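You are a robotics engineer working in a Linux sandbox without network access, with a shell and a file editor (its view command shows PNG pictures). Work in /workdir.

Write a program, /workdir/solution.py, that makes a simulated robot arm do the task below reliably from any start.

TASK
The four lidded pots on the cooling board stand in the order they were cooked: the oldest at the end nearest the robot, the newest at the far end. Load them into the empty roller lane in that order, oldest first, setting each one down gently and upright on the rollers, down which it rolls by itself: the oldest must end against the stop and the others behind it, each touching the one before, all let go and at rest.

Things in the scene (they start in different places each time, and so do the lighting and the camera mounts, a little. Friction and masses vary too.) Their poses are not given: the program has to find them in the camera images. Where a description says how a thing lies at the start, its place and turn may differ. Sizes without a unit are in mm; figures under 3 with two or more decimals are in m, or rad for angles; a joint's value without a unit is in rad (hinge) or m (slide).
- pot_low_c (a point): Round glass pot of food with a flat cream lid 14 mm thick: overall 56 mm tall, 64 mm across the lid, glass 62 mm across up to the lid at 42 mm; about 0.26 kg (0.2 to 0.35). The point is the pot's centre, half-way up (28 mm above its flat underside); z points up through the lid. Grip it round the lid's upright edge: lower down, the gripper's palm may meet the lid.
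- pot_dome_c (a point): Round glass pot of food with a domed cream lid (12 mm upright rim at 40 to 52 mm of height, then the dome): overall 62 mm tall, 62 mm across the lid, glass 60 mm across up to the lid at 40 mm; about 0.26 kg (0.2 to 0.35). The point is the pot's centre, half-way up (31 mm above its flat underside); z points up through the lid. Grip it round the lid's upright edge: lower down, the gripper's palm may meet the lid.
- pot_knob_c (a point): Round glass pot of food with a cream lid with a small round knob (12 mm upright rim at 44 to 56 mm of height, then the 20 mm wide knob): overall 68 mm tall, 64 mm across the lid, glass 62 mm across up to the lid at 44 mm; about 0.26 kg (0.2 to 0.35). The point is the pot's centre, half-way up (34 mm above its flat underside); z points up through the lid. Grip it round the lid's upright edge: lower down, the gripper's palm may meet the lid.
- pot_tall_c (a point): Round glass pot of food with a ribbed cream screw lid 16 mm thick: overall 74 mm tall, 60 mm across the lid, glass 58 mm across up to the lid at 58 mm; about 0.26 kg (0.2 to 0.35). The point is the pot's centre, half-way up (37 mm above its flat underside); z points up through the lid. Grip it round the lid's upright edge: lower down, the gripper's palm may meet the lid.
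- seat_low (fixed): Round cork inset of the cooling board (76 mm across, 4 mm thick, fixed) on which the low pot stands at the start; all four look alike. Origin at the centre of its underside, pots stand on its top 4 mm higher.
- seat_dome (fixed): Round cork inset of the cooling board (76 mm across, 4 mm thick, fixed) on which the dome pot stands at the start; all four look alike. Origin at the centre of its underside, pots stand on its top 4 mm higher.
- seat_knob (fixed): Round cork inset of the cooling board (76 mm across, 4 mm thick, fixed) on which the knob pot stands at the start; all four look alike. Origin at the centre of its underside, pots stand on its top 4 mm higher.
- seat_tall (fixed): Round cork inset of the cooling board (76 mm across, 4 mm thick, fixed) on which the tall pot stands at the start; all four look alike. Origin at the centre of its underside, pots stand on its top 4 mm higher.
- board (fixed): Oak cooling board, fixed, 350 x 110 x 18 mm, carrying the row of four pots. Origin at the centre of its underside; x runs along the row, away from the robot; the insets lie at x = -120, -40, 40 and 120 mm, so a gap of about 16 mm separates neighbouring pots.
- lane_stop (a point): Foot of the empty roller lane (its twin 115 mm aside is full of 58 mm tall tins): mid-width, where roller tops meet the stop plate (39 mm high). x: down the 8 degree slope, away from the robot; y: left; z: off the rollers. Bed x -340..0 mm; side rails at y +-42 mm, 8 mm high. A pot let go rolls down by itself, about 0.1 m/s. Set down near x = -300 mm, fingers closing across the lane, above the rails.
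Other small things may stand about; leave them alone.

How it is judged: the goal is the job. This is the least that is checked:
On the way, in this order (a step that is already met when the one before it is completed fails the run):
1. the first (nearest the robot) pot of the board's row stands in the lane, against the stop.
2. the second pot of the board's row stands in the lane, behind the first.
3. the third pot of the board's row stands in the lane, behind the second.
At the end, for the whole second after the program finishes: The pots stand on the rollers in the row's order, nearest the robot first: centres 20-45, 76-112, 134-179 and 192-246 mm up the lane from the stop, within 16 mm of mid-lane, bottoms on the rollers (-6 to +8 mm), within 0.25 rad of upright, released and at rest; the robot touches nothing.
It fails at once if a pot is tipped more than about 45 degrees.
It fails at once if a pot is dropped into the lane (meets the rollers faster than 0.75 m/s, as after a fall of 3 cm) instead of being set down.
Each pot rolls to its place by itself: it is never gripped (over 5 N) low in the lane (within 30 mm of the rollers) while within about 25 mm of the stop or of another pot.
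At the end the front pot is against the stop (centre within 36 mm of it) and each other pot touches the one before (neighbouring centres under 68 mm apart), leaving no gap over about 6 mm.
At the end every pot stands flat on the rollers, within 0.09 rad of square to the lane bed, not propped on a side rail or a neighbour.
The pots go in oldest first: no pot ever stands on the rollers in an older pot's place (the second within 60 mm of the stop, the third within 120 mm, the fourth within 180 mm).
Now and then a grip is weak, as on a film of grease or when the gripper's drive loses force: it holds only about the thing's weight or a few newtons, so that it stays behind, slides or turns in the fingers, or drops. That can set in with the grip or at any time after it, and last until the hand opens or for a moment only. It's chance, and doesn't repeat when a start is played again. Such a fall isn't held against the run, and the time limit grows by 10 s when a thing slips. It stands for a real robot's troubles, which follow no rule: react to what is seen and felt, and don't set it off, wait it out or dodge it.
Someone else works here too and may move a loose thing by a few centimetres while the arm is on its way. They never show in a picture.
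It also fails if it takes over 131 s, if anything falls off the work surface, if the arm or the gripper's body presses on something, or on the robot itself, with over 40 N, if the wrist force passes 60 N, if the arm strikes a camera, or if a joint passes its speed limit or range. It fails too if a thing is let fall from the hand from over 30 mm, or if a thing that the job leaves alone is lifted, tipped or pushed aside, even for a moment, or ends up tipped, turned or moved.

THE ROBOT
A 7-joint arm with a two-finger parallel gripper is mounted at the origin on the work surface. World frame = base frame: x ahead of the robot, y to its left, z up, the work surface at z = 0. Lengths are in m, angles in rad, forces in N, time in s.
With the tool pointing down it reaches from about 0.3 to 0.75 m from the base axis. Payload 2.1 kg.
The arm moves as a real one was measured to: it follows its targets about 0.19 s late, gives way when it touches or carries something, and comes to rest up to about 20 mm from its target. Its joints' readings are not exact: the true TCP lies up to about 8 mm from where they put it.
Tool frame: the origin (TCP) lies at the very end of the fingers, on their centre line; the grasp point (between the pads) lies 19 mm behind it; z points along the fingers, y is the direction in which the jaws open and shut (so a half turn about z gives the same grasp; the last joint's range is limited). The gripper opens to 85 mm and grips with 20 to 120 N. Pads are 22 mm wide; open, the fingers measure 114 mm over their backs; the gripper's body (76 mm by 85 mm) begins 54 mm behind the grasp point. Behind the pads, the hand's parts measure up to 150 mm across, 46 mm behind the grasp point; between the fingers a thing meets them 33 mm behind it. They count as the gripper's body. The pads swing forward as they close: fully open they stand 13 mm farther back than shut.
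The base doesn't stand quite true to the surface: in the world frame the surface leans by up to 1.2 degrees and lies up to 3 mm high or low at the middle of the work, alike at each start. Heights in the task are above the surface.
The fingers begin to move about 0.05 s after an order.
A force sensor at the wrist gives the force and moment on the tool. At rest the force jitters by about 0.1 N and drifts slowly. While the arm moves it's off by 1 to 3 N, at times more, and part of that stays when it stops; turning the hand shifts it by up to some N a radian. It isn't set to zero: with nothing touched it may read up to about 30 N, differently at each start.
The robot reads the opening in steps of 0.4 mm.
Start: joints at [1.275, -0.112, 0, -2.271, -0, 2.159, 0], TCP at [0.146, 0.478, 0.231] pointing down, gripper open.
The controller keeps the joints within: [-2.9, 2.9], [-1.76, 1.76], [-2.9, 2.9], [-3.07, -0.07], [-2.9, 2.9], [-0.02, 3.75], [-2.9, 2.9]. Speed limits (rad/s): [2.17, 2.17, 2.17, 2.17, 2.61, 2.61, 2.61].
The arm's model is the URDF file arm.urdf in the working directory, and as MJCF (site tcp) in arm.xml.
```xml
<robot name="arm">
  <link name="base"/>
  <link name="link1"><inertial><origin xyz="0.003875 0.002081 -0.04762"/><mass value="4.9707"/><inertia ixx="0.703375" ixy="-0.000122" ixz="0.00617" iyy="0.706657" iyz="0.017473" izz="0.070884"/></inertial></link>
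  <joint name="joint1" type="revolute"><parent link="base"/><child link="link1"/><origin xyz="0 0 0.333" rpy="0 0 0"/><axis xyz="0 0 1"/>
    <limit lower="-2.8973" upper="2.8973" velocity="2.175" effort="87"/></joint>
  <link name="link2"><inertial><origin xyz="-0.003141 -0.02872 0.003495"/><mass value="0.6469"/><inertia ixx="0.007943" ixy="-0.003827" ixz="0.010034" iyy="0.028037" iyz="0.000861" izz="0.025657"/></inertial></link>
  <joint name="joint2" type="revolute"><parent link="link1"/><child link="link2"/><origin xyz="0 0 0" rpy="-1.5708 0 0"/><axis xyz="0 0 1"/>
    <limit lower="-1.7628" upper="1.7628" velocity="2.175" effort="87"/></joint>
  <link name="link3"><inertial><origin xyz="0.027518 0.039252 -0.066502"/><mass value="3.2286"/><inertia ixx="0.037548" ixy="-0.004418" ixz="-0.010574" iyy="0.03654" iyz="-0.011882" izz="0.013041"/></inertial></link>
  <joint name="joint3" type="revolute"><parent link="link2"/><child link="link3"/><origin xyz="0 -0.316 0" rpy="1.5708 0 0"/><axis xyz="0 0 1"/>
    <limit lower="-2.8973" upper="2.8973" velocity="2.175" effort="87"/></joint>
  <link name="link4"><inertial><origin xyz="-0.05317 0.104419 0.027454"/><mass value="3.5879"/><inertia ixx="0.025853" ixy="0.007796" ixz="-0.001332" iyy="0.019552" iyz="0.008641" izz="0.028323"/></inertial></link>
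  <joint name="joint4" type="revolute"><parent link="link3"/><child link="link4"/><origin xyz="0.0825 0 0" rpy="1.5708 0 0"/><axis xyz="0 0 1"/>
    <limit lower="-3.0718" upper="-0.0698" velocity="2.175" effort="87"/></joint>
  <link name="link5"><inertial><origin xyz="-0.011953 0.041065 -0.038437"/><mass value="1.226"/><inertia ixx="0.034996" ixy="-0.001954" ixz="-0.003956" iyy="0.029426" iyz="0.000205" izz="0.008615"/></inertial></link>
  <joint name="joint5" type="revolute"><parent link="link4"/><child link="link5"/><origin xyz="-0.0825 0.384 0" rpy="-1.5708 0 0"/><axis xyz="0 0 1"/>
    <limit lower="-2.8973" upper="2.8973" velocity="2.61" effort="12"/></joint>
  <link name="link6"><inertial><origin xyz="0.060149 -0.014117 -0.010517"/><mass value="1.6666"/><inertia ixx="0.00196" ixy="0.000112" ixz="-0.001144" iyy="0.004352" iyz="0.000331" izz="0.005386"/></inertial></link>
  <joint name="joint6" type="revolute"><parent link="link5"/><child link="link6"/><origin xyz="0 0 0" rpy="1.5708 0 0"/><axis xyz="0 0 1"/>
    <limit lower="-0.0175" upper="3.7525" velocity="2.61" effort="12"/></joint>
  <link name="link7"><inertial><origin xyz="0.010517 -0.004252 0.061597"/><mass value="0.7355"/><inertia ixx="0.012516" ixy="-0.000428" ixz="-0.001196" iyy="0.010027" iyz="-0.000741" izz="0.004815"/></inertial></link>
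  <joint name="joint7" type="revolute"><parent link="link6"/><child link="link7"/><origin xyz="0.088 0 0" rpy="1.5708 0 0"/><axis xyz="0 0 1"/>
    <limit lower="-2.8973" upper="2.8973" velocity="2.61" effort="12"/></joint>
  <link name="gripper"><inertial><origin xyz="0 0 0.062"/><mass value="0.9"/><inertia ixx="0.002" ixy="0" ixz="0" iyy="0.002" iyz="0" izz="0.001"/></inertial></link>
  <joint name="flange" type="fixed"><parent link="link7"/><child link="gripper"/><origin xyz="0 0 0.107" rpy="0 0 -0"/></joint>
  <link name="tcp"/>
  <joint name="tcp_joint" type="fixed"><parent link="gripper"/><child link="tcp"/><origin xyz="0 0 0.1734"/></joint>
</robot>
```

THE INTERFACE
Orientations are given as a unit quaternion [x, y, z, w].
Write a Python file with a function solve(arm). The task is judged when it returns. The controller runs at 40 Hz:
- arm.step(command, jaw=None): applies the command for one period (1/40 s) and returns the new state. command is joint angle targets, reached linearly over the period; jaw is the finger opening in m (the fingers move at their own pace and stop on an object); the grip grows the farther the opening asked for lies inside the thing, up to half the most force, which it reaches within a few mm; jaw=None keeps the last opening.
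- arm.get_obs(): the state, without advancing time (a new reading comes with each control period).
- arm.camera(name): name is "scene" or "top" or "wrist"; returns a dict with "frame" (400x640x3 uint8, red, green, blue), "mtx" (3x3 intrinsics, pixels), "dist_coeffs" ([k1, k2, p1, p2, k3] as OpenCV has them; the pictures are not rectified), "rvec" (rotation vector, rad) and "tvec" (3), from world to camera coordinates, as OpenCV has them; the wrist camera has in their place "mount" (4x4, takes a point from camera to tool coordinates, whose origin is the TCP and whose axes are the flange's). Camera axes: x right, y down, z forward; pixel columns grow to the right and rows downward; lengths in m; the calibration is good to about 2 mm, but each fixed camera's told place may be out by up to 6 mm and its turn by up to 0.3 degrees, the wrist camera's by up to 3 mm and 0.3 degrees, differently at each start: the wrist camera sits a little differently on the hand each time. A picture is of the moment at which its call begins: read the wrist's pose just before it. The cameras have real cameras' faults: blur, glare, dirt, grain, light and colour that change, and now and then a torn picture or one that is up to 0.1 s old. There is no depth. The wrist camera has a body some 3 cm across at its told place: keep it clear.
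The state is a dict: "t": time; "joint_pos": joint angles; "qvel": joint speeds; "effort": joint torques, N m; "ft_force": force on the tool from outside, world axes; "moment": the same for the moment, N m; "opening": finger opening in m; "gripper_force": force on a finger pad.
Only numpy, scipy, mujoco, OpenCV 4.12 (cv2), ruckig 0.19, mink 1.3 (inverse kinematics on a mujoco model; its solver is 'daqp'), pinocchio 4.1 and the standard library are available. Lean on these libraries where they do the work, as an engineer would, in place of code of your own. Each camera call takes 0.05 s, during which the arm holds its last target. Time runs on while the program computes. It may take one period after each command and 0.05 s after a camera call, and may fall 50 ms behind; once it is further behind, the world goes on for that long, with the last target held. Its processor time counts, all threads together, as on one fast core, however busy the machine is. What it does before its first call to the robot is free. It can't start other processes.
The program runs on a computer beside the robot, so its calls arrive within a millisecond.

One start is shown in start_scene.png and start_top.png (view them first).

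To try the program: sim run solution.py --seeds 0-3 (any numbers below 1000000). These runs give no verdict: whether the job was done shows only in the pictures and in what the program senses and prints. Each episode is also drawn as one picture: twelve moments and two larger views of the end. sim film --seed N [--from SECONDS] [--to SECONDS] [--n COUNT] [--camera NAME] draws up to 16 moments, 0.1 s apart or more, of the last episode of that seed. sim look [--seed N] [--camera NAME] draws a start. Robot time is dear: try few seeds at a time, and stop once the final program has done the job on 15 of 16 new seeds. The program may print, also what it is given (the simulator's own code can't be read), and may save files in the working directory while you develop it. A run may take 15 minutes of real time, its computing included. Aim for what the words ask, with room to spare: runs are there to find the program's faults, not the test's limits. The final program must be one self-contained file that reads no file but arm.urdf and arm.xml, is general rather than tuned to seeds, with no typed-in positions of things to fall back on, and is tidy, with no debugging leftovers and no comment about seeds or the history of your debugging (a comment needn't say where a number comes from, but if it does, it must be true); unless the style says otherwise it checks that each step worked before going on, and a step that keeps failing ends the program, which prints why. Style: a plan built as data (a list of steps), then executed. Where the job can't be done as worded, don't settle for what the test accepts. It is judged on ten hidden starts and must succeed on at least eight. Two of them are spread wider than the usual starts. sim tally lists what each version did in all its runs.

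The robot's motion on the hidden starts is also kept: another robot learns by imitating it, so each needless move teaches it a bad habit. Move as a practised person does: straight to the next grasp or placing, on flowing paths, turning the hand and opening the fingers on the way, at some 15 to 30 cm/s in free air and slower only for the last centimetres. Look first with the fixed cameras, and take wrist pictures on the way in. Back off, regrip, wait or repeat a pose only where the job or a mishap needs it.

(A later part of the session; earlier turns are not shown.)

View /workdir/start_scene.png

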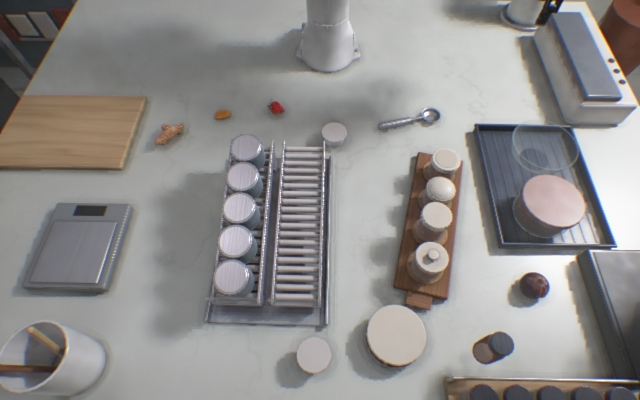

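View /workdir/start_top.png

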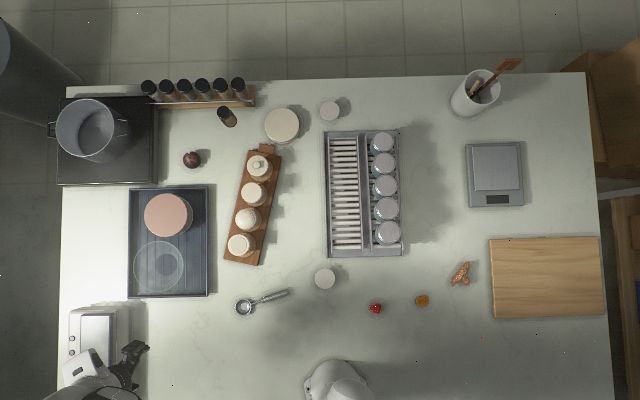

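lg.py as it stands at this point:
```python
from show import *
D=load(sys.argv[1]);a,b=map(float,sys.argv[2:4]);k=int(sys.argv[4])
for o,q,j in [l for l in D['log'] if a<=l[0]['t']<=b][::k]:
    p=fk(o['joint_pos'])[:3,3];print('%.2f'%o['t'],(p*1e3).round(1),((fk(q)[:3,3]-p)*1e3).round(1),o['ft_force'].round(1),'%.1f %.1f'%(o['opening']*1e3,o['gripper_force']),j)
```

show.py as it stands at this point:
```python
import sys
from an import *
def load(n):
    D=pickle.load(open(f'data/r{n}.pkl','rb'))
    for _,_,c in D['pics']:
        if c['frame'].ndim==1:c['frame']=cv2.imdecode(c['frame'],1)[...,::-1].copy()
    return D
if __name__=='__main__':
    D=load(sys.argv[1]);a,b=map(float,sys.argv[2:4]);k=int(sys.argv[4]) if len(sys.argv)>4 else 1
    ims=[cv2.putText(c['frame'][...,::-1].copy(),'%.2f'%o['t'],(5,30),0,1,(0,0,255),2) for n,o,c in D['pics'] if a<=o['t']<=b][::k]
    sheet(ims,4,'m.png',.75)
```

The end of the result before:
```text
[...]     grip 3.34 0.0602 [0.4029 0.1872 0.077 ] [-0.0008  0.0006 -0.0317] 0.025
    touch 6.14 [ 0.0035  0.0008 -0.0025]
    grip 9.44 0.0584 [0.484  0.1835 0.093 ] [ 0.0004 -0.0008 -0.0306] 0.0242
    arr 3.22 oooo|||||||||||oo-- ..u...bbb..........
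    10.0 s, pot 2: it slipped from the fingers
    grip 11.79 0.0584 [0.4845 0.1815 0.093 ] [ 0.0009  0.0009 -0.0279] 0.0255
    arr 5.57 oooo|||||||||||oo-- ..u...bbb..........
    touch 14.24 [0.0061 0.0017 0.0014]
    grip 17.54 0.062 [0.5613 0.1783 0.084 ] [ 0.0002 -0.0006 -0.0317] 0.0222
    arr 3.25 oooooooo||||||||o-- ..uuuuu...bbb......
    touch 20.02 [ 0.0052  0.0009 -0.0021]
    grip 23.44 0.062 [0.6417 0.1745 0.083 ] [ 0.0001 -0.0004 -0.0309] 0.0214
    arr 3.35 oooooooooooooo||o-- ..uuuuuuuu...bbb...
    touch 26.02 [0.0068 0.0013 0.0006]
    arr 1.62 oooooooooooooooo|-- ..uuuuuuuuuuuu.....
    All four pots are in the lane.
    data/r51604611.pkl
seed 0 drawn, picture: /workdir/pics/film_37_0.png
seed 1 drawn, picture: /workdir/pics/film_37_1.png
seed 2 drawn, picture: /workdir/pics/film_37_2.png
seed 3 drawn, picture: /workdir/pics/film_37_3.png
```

View /workdir/pics/film_37_1.png

```bash
cd /workdir; python lg.py 51603184 22.5 24.4 2; echo; python lg.py 51604611 9.3 10.3 1; echo;  python lg.py 51605334 19.6 21.1 2; echo; python lg.py 51603184 11.9 13.2 2; python show.py 51603184 21.3 26.3; cat > pk.py <<'E'
from show import *
for n in sys.argv[1:]:
    L=load(n)['log'];F=np.array([l[0]['ft_force'] for l in L]);F=np.linalg.norm(F-np.median(F,0),axis=1)
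    print(n,[(round(L[i][0]['t'],2),int(F[i]),round(L[i][0]['opening']*1e3)) for i in range(1,len(F)-1) if F[i]>8 and F[i]>=F[i-1:i+2].max()])
E
python pk.py 51603184 51604866 51605334 51604611
```

View /workdir/m.png

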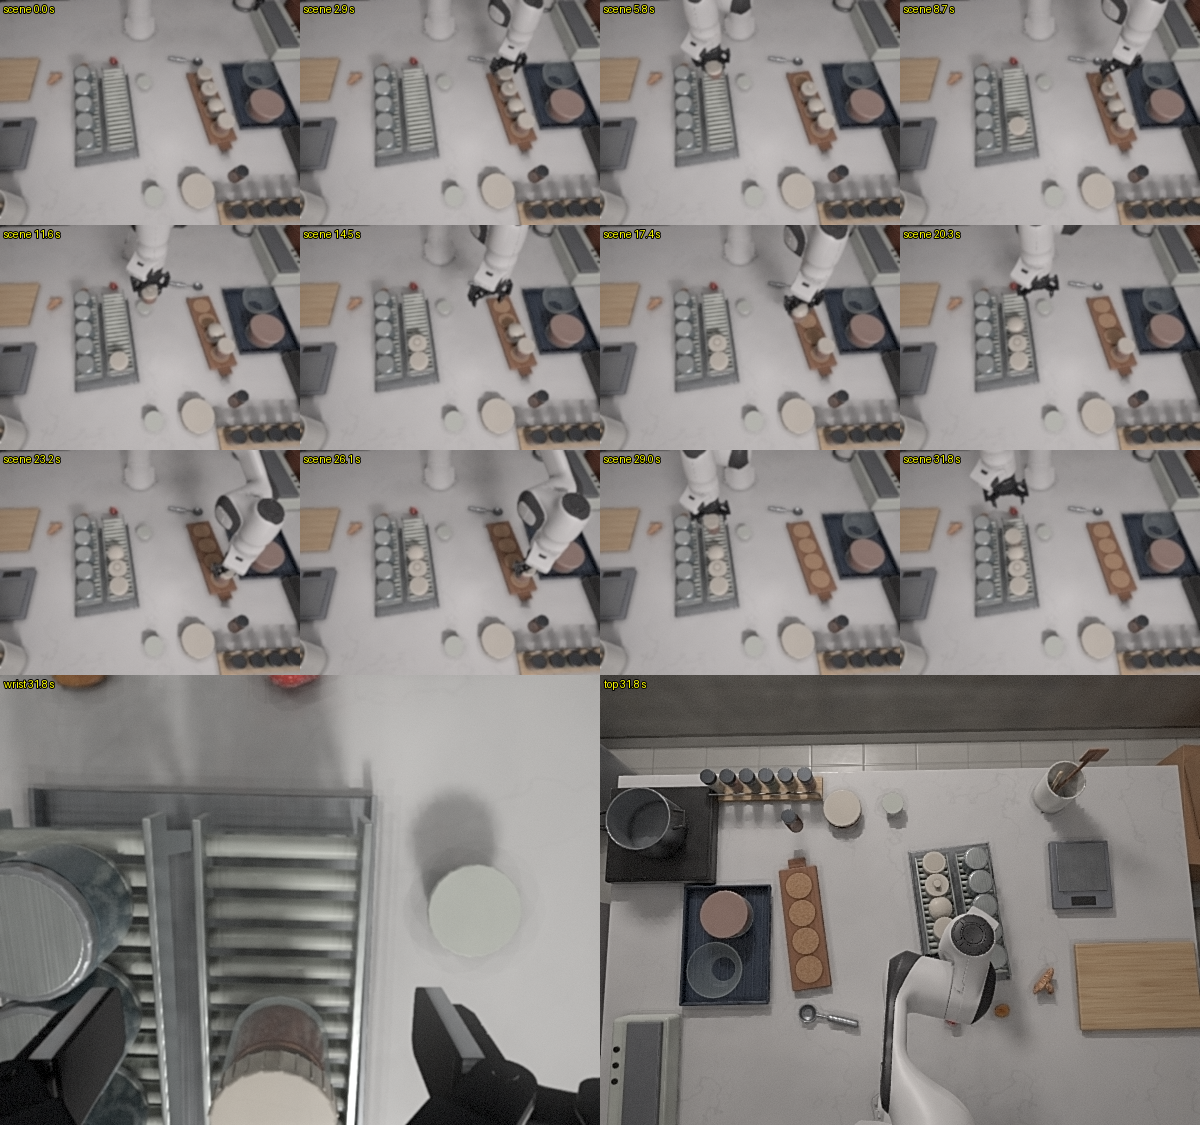

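```text
22.51 [614.5 292.5  85.4] [  2.1   2.3 -20. ] [ -4.1 -16.2  -6.1] 85.1 0.0 0.085
22.56 [614.9 292.7  77. ] [  2.3   2.5 -11.6] [ -3.1 -14.4  -6.8] 85.1 0.0 0.085
22.61 [615.  292.7  69.3] [ 3.1  2.9 -0.9] [ -3.3 -15.1  -7.3] 85.1 0.0 0.085
22.66 [615.  292.7  63.2] [3.8 3.2 4. ] [ -3.7 -15.7  -7.5] 85.1 0.0 0.085
22.71 [615.  292.7  59.2] [4.2 3.4 4.9] [ -4.1 -15.5  -8. ] 85.1 0.0 0.067
22.76 [615.  292.7  57.4] [3.4 3.  9.6] [ -3.8 -15.   -7.3] 82.6 0.0 0.067
22.81 [615.1 292.7  56.9] [ 0.2  1.4 11.5] [ -3.7 -14.9  -7.1] 76.0 0.0 0.066
22.86 [615.2 292.8  57.1] [-0.3  1.2  9. ] [ -3.6 -14.7  -6.3] 69.4 0.0 0.063
22.91 [615.5 293.   57.4] [-0.5  1.   8. ] [ -3.6 -14.4  -6.2] 63.5 0.1 0.06
22.96 [615.7 293.5  57.7] [-0.7  0.4  7.6] [ -3.7 -14.6  -5.7] 60.2 0.0 0.056999999999999995
23.01 [615.9 293.9  58.2] [-0.9  0.1  7.1] [ -3.9 -14.6  -8.2] 58.7 64.7 0.05399999999999999
23.06 [615.9 293.9  58.2] [-0.9  0.1  7.1] [ -3.9 -14.6  -5.6] 58.7 64.1 0.045
23.11 [615.9 293.9  58.2] [-0.9  0.1  7.1] [ -4.  -14.5  -6.5] 58.7 64.1 0.045
23.21 [615.9 293.9  58.2] [-4.2 -1.5 23.8] [ -3.9 -14.5  -6.3] 58.7 64.1 0.045
23.26 [615.9 293.9  58.2] [-4.7 -1.8 33.7] [ -3.7 -14.8  -8.6] 59.5 15.4 0.045
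23.31 [616.  293.9  59.2] [-4.7 -1.9 43.8] [ -3.9 -15.5  -8.3] 59.8 8.5 0.045
23.36 [616.  293.9  62.1] [-4.2 -1.8 52.1] [ -4.5 -16.   -8.5] 59.8 7.6 0.045
23.41 [616.  293.9  67.6] [-4.1 -1.8 59.2] [ -4.4 -15.6  -8.4] 59.8 7.0 0.045
23.46 [616.3 294.   75.7] [-4.  -2.  61.6] [ -4.3 -15.7  -8.7] 59.8 6.1 0.045
23.51 [616.7 294.1  86.3] [-3.8 -2.1 59.7] [ -3.1 -16.4  -9.1] 59.8 3.9 0.045
23.56 [617.3 294.4  98.7] [-3.8 -2.2 55. ] [ -4.6 -14.8  -7.8] 57.3 0.0 0.045
23.66 [618.2 294.9 125.5] [-8.  -9.5 46.2] [ -4.7 -15.2  -6.3] 45.1 0.0 0.045
23.71 [618.2 294.9 138.1] [-18.  -18.1  29.6] [ -3.8 -15.2  -5.9] 45.1 0.0 0.085
23.76 [617.6 294.3 149.1] [-16.3 -19.3  17. ] [ -3.1 -13.9  -4.3] 51.0 0.0 0.085
23.81 [615.9 292.3 157.3] [-10.8 -16.6   8.7] [ -3.9 -15.5  -4.8] 58.0 0.0 0.085
23.86 [614.1 289.4 162.6] [ -8.1 -10.7   1.7] [ -5.  -14.5  -4.9] 65.3 0.0 0.085
23.91 [613.  286.5 165.4] [-5.  -1.6 -2.4] [ -4.9 -15.4  -5.2] 72.3 0.0 0.085
23.96 [612.8 284.5 166. ] [-2.2  4.1 -4.2] [ -4.  -15.6  -5.6] 78.9 0.0 0.085
24.01 [612.7 283.8 165.2] [-0.2  5.1 -2.6] [ -3.5 -15.1  -6. ] 84.4 0.0 0.085
24.06 [612.  284.3 163.5] [-0.1  2.   2.3] [ -3.8 -15.1  -6.6] 85.1 0.0 0.085
24.11 [611.  285.1 161.5] [-1.  -2.7  5.5] [ -4.1 -14.8  -6.8] 85.1 0.0 0.085
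24.16 [610.3 285.7 159.9] [ 0.8 -1.9  6.9] [ -4.5 -14.3  -7. ] 85.1 0.0 0.085
24.21 [610.1 285.7 159.4] [ 1.2 -1.3  8. ] [ -4.  -14.7  -6.8] 85.1 0.0 0.085
24.26 [610.2 285.6 159.4] [5.5 2.2 5.3] [ -3.7 -15.   -5.8] 85.1 0.0 0.085
24.36 [610.3 285.5 159.4] [17.  11.7 -8.4] [ -3.7 -15.   -6.5] 85.1 0.0 0.085

9.32 [484.3 182.6  62.1] [-1.5  1.1  7.4] [ 6.9 -3.3 -0.5] 59.1 29.7 0.055499999999999994
9.34 [484.5 182.7  62.4] [-1.6  1.   7.1] [ 6.9 -1.6 -1.7] 58.7 64.6 0.05399999999999999
9.37 [484.5 182.7  62.4] [-1.6  1.   7. ] [ 7.8 -1.7 -2.1] 58.4 64.6 0.045
9.39 [484.5 182.7  62.4] [-1.6  1.   7.1] [ 7.8 -2.3 -2.1] 58.4 64.5 0.045
9.42 [484.5 182.7  62.4] [-1.6  1.   7.1] [ 7.9 -2.4 -1.3] 58.4 64.5 0.045
9.44 [484.5 182.7  62.4] [-1.6  1.   7.1] [ 7.7 -2.3 -1.7] 58.4 64.5 0.045
9.52 [484.5 182.7  62.4] [-3.6  0.3 19.8] [ 7.6 -2.4 -1.4] 58.4 64.5 0.045
9.54 [484.5 182.7  62.4] [-4.4  0.1 24.1] [ 7.6 -2.4 -1.4] 58.4 64.5 0.045
9.57 [484.5 182.7  62.4] [-4.7  0.  28.8] [ 6.9 -2.7 -0.8] 59.1 27.2 0.045
9.59 [484.5 182.7  62.5] [-5.  -0.  34.3] [ 7.5 -2.5 -1.5] 59.5 12.8 0.045
9.62 [484.6 182.7  62.9] [-5.2 -0.  39.8] [ 7.4 -2.7 -1.4] 59.8 9.6 0.045
9.64 [484.5 182.7  63.6] [-5.2  0.  44.6] [ 7.2 -2.3 -1.7] 59.8 8.6 0.045
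9.67 [484.5 182.7  64.9] [-5.1  0.1 48.9] [ 7.6 -2.8 -1.7] 59.8 8.1 0.045
9.69 [484.4 182.7  66.7] [-5.1  0.1 53. ] [ 7.4 -3.2 -1.6] 59.8 7.9 0.045
9.72 [484.4 182.7  69.2] [-5.2  0.1 56.9] [ 7.4 -3.1 -2.2] 59.8 7.6 0.045
9.74 [484.3 182.7  72.2] [-5.4  0.1 60.2] [ 7.9 -3.3 -1.4] 59.8 7.2 0.045
9.77 [484.3 182.7  76. ] [-5.5  0.1 62. ] [ 7.6 -2.5 -1.4] 59.8 6.7 0.045
9.79 [484.4 182.8  80.3] [-5.5  0.  62.6] [ 6.7 -2.3 -1.7] 59.8 5.8 0.045
9.82 [484.5 182.8  85.3] [-5.4  0.  62.1] [ 7.8 -3.  -1.4] 59.8 4.3 0.045
9.84 [484.7 182.9  90.8] [-5.3  0.1 60.7] [ 7.4 -4.  -0.9] 59.8 2.5 0.045
9.87 [484.8 183.   96.8] [-5.2  0.1 58.5] [ 7.7 -2.1 -0.5] 58.0 0.0 0.045
9.89 [485.1 183.1 103.1] [-5.2 -0.  55.9] [ 8.1 -2.5 -0.6] 53.9 0.0 0.045
9.92 [485.4 183.2 109.7] [-5.1 -1.8 57. ] [ 8.  -2.1  0.5] 50.3 0.0 0.045
9.99 [486.  183.5 129.5] [-6.7 -5.8 36.9] [ 7.6 -2.4 -1.6] 45.1 0.0 0.085
10.02 [485.9 183.5 135.8] [-6.4 -5.5 31.2] [ 7.1 -1.7  0. ] 45.1 0.0 0.085
10.04 [486.  183.6 141.7] [-6.3 -4.5 24.8] [ 7.6 -1.   1.2] 47.3 0.0 0.085
10.07 [485.9 183.5 147.1] [-6.2 -2.6 18.7] [ 8.3 -0.9  2.1] 51.0 0.0 0.085
10.09 [485.4 183.3 151.8] [-6.  -0.8 13.7] [ 8.  -1.7  1.8] 54.7 0.0 0.085
10.12 [484.9 183.1 155.7] [-5.4 -0.7  9.5] [ 7.  -1.8  2.1] 58.0 0.0 0.085
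10.14 [484.3 182.9 158.8] [-4.9 -1.2  5.8] [ 6.7 -2.   2. ] 61.7 0.0 0.085
10.17 [483.8 182.7 161.2] [-4.5 -1.5  2.3] [ 7.1 -1.9  1.9] 65.3 0.0 0.085
10.19 [483.3 182.5 162.9] [-4.2 -1.5 -1. ] [ 7.3 -2.2  1.9] 69.0 0.0 0.085
10.22 [482.9 182.4 163.9] [-4.2 -1.6 -3.7] [ 7.3 -2.6  1.7] 72.3 0.0 0.085
10.24 [482.6 182.3 164.2] [-4.  -1.6 -6.1] [ 7.4 -2.9  1.4] 75.6 0.0 0.085
10.27 [482.4 182.2 164.1] [ -0.3  -0.2 -10.1] [ 7.9 -2.7  0.8] 78.9 0.0 0.085
10.29 [482.1 182.1 163.7] [  1.6   0.6 -11.6] [ 7.4 -3.1  1.1] 82.2 0.0 0.085

19.61 [ 446.1 -130.3  188. ] [-11.5 -55.4   9.8] [ -2.6  -8.3 -25.3] 59.8 65.0 0.045
19.71 [ 438.8 -157.1  188.1] [ -9.3 -47.9   9.6] [ -3.3  -8.2 -24.5] 59.8 65.0 0.045
19.76 [ 435.5 -170.1  188.1] [ -8.5 -44.7   9.9] [ -2.9  -7.2 -24.2] 59.8 65.0 0.045
19.81 [ 432.1 -182.8  188. ] [ -7.2 -39.1  10.1] [ -2.6  -7.2 -24.4] 59.8 65.0 0.045
19.86 [ 428.9 -195.1  187.9] [ -5.5 -31.8   6.7] [ -3.7  -8.1 -25. ] 59.8 65.0 0.045
19.91 [ 426.  -206.2  187.8] [  1.6 -27.5  -3. ] [ -4.6  -8.  -25.1] 59.8 65.0 0.045
19.96 [ 423.7 -215.5  187.1] [  2.2 -20.8 -12.9] [ -2.7  -8.  -24.9] 59.8 65.0 0.045
20.01 [ 421.7 -222.8  185.3] [ -1.6 -11.8 -22.9] [ -3.5  -9.6 -22.9] 59.8 65.0 0.045
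20.06 [ 420.4 -228.1  181.4] [ -0.6  -5.7 -26. ] [ -3.4  -8.  -22.8] 59.8 65.0 0.045
20.11 [ 419.6 -231.5  175.5] [  0.3  -1.5 -25.8] [ -2.7  -8.  -23.3] 59.8 65.0 0.045
20.16 [ 419.3 -232.9  167.7] [  1.1   0.3 -23.8] [ -2.5  -7.9 -23.5] 59.8 65.0 0.045
20.21 [ 419.2 -232.9  159.1] [  1.2  -1.1 -22.8] [ -2.   -5.9 -25. ] 59.8 65.0 0.045
20.26 [ 419.  -232.2  150.5] [  1.2  -2.8 -21.9] [ -2.2  -6.1 -25. ] 59.8 65.1 0.045
20.31 [ 418.8 -231.8  142.2] [  1.5  -3.6 -21.1] [ -2.1  -7.2 -24.6] 59.8 65.0 0.045
20.36 [ 418.6 -231.5  134.2] [  1.8  -4.1 -20.2] [ -2.8  -7.3 -25.2] 59.8 65.0 0.045
20.41 [ 418.5 -231.3  126.6] [  2.   -4.5 -15.7] [ -2.6  -6.9 -25. ] 59.8 65.0 0.045
20.46 [ 418.6 -231.2  119.2] [ 2.  -4.6 -7.6] [ -2.9  -6.2 -24.4] 59.8 65.1 0.045
20.51 [ 418.7 -231.1  112.5] [ 1.8 -4.3  2.9] [ -3.7  -6.6 -26. ] 59.8 65.1 0.045
20.56 [ 418.9 -231.   107.1] [ 2.2 -4.1 12.1] [ -2.6  -5.6 -20.7] 59.8 65.9 0.045
20.61 [ 420.4 -231.2  106. ] [-2.5 -1.7 15. ] [ -1.8  -5.2 -18.1] 59.8 66.0 0.085
20.66 [ 421.  -231.5  107. ] [-6.9  0.8 19.1] [ -3.4  -6.4 -22.2] 62.4 0.0 0.085
20.71 [ 421.3 -231.9  108.1] [-6.7  1.  16.6] [ -1.7  -6.8 -22.5] 69.4 0.0 0.085
20.76 [ 420.8 -231.8  109.6] [-6.4  0.8 15.1] [ -2.5  -6.5 -21.8] 76.0 0.0 0.085
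20.81 [ 420.1 -231.6  111.1] [-5.5  0.8 20. ] [ -3.1  -6.6 -22. ] 82.6 0.0 0.085
20.86 [ 419.6 -231.5  112.4] [-4.9  1.2 28.6] [ -2.7  -7.3 -22.3] 84.8 0.0 0.085
20.91 [ 419.  -231.3  114. ] [-4.7  1.8 38.9] [ -3.1  -6.9 -22.6] 85.1 0.0 0.085
20.96 [ 418.5 -231.3  116.9] [-4.4  2.2 47.7] [ -2.1  -7.5 -23.3] 85.1 0.0 0.085
21.01 [ 418.2 -231.5  121.8] [-3.9  2.4 52.6] [ -2.   -6.3 -23. ] 85.1 0.0 0.085
21.06 [ 418.  -231.9  129.2] [-3.3  2.4 53.5] [ -2.8  -6.2 -22.8] 85.1 0.0 0.085

11.93 [400.6 -63.3 151.4] [ -3.1 -41.7   9.6] [ -3.1 -14.5  -8.3] 62.0 65.8 0.045
11.98 [398.4 -76.5 151.4] [ -3.  -34.8   9.8] [ -3.2 -18.1  -9.4] 62.0 65.8 0.045
12.03 [396.5 -88.6 151.3] [ -3.3 -27.6   6.2] [ -2.7 -16.   -9.2] 62.0 65.8 0.045
12.08 [394.7 -99.1 151.1] [  1.4 -22.1  -4. ] [ -2.8 -15.9 -10.8] 62.0 65.8 0.045
12.13 [ 392.9 -107.7  150.4] [ -3.5 -14.5 -12.9] [ -3.1 -16.   -9. ] 62.0 65.8 0.045
12.18 [ 391.  -114.3  148.4] [ -4.5  -8.5 -14.2] [ -3.7 -15.8  -7.4] 62.0 65.8 0.045
12.23 [ 389.1 -118.9  144.9] [ -3.1  -3.1 -12.7] [ -3.7 -15.3  -8. ] 62.0 65.8 0.045
12.28 [ 387.2 -121.6  140.2] [  0.9   0.5 -16.2] [ -3.5 -16.2  -9.4] 62.0 65.8 0.045
12.33 [ 385.4 -122.6  135. ] [  3.6   1.8 -22.8] [ -3.2 -16.5  -9.4] 62.0 65.8 0.045
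12.38 [ 384.6 -122.2  129.5] [  4.   -0.  -24.6] [ -3.7 -15.2  -9.1] 62.0 65.8 0.045
12.43 [ 384.7 -121.3  123.3] [  3.9  -1.7 -22.2] [ -3.5 -15.3  -8.2] 62.0 65.8 0.045
12.48 [ 385.  -120.6  116.2] [  3.8  -2.7 -16.5] [ -4.2 -14.1  -8.7] 62.0 65.8 0.045
12.53 [ 385.1 -120.2  108.8] [ 3.7 -3.1 -7.5] [ -3.8 -14.8  -9. ] 62.0 65.8 0.045
12.58 [ 388.8 -120.6  106.7] [ 0.  -2.4 -0.9] [ -1.5 -12.8  -5.5] 62.0 66.9 0.045
12.63 [ 391.3 -120.6  106.1] [-1.6 -1.7  4.1] [ -1.3 -11.9   2.2] 62.0 67.8 0.045
12.68 [ 392.  -120.6  106.2] [-10.8   1.3  12.7] [ -2.9 -13.3  -3.4] 62.0 67.4 0.085
12.73 [ 391.6 -120.5  106. ] [-9.5  1.8 15.7] [ -3.9 -15.   -5.4] 67.9 0.0 0.085
12.78 [ 390.8 -120.4  105.9] [-8.7  1.6 16. ] [ -3.5 -15.   -6.3] 74.9 0.0 0.085
12.83 [ 389.6 -120.1  106.5] [-8.1  1.6 21.5] [ -3.3 -14.6  -6.5] 81.5 0.0 0.085
12.88 [ 388.4 -120.   107.6] [-7.8  1.8 31.6] [ -3.2 -14.8  -6.5] 84.8 0.0 0.085
12.93 [ 387.2 -119.8  109.4] [-7.4  2.  42.2] [ -2.8 -14.6  -6.7] 85.1 0.0 0.085
12.98 [ 385.9 -119.7  112.7] [-6.5  1.9 50.5] [ -3.2 -15.6  -7.4] 85.1 0.0 0.085
13.03 [ 384.8 -119.8  118.4] [-5.2  1.6 54.2] [ -4.1 -14.6  -7.1] 85.1 0.0 0.085
13.08 [ 384.  -119.9  126.5] [-4.   1.2 54.2] [ -4.  -13.5  -7.8] 85.1 0.0 0.085
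13.13 [ 383.7 -120.1  136.7] [-3.1  1.1 50.8] [ -3.1 -13.3  -5.8] 85.1 0.0 0.085
13.18 [ 383.8 -120.4  148. ] [-1.8  4.4 44.3] [ -3.3 -13.8  -5.6] 85.1 0.0 0.085
51603184 [(6.21, 20, 62), (6.28, 21, 62), (12.56, 61, 62), (12.63, 10, 62), (19.11, 22, 60), (28.66, 88, 58)]
51604866 [(0.59, 15, 85), (0.64, 15, 85), (0.74, 13, 85), (0.99, 8, 85), (1.07, 9, 85), (1.12, 8, 85), (10.42, 9, 63), (14.09, 15, 62)]
51605334 [(6.81, 48, 59), (6.88, 12, 59), (10.16, 8, 63), (14.03, 9, 62), (20.58, 10, 60), (27.78, 11, 62)]
51604611 [(6.12, 77, 60), (6.19, 12, 60), (14.17, 103, 58), (14.24, 15, 58), (25.97, 9, 62), (26.02, 20, 62)]
```

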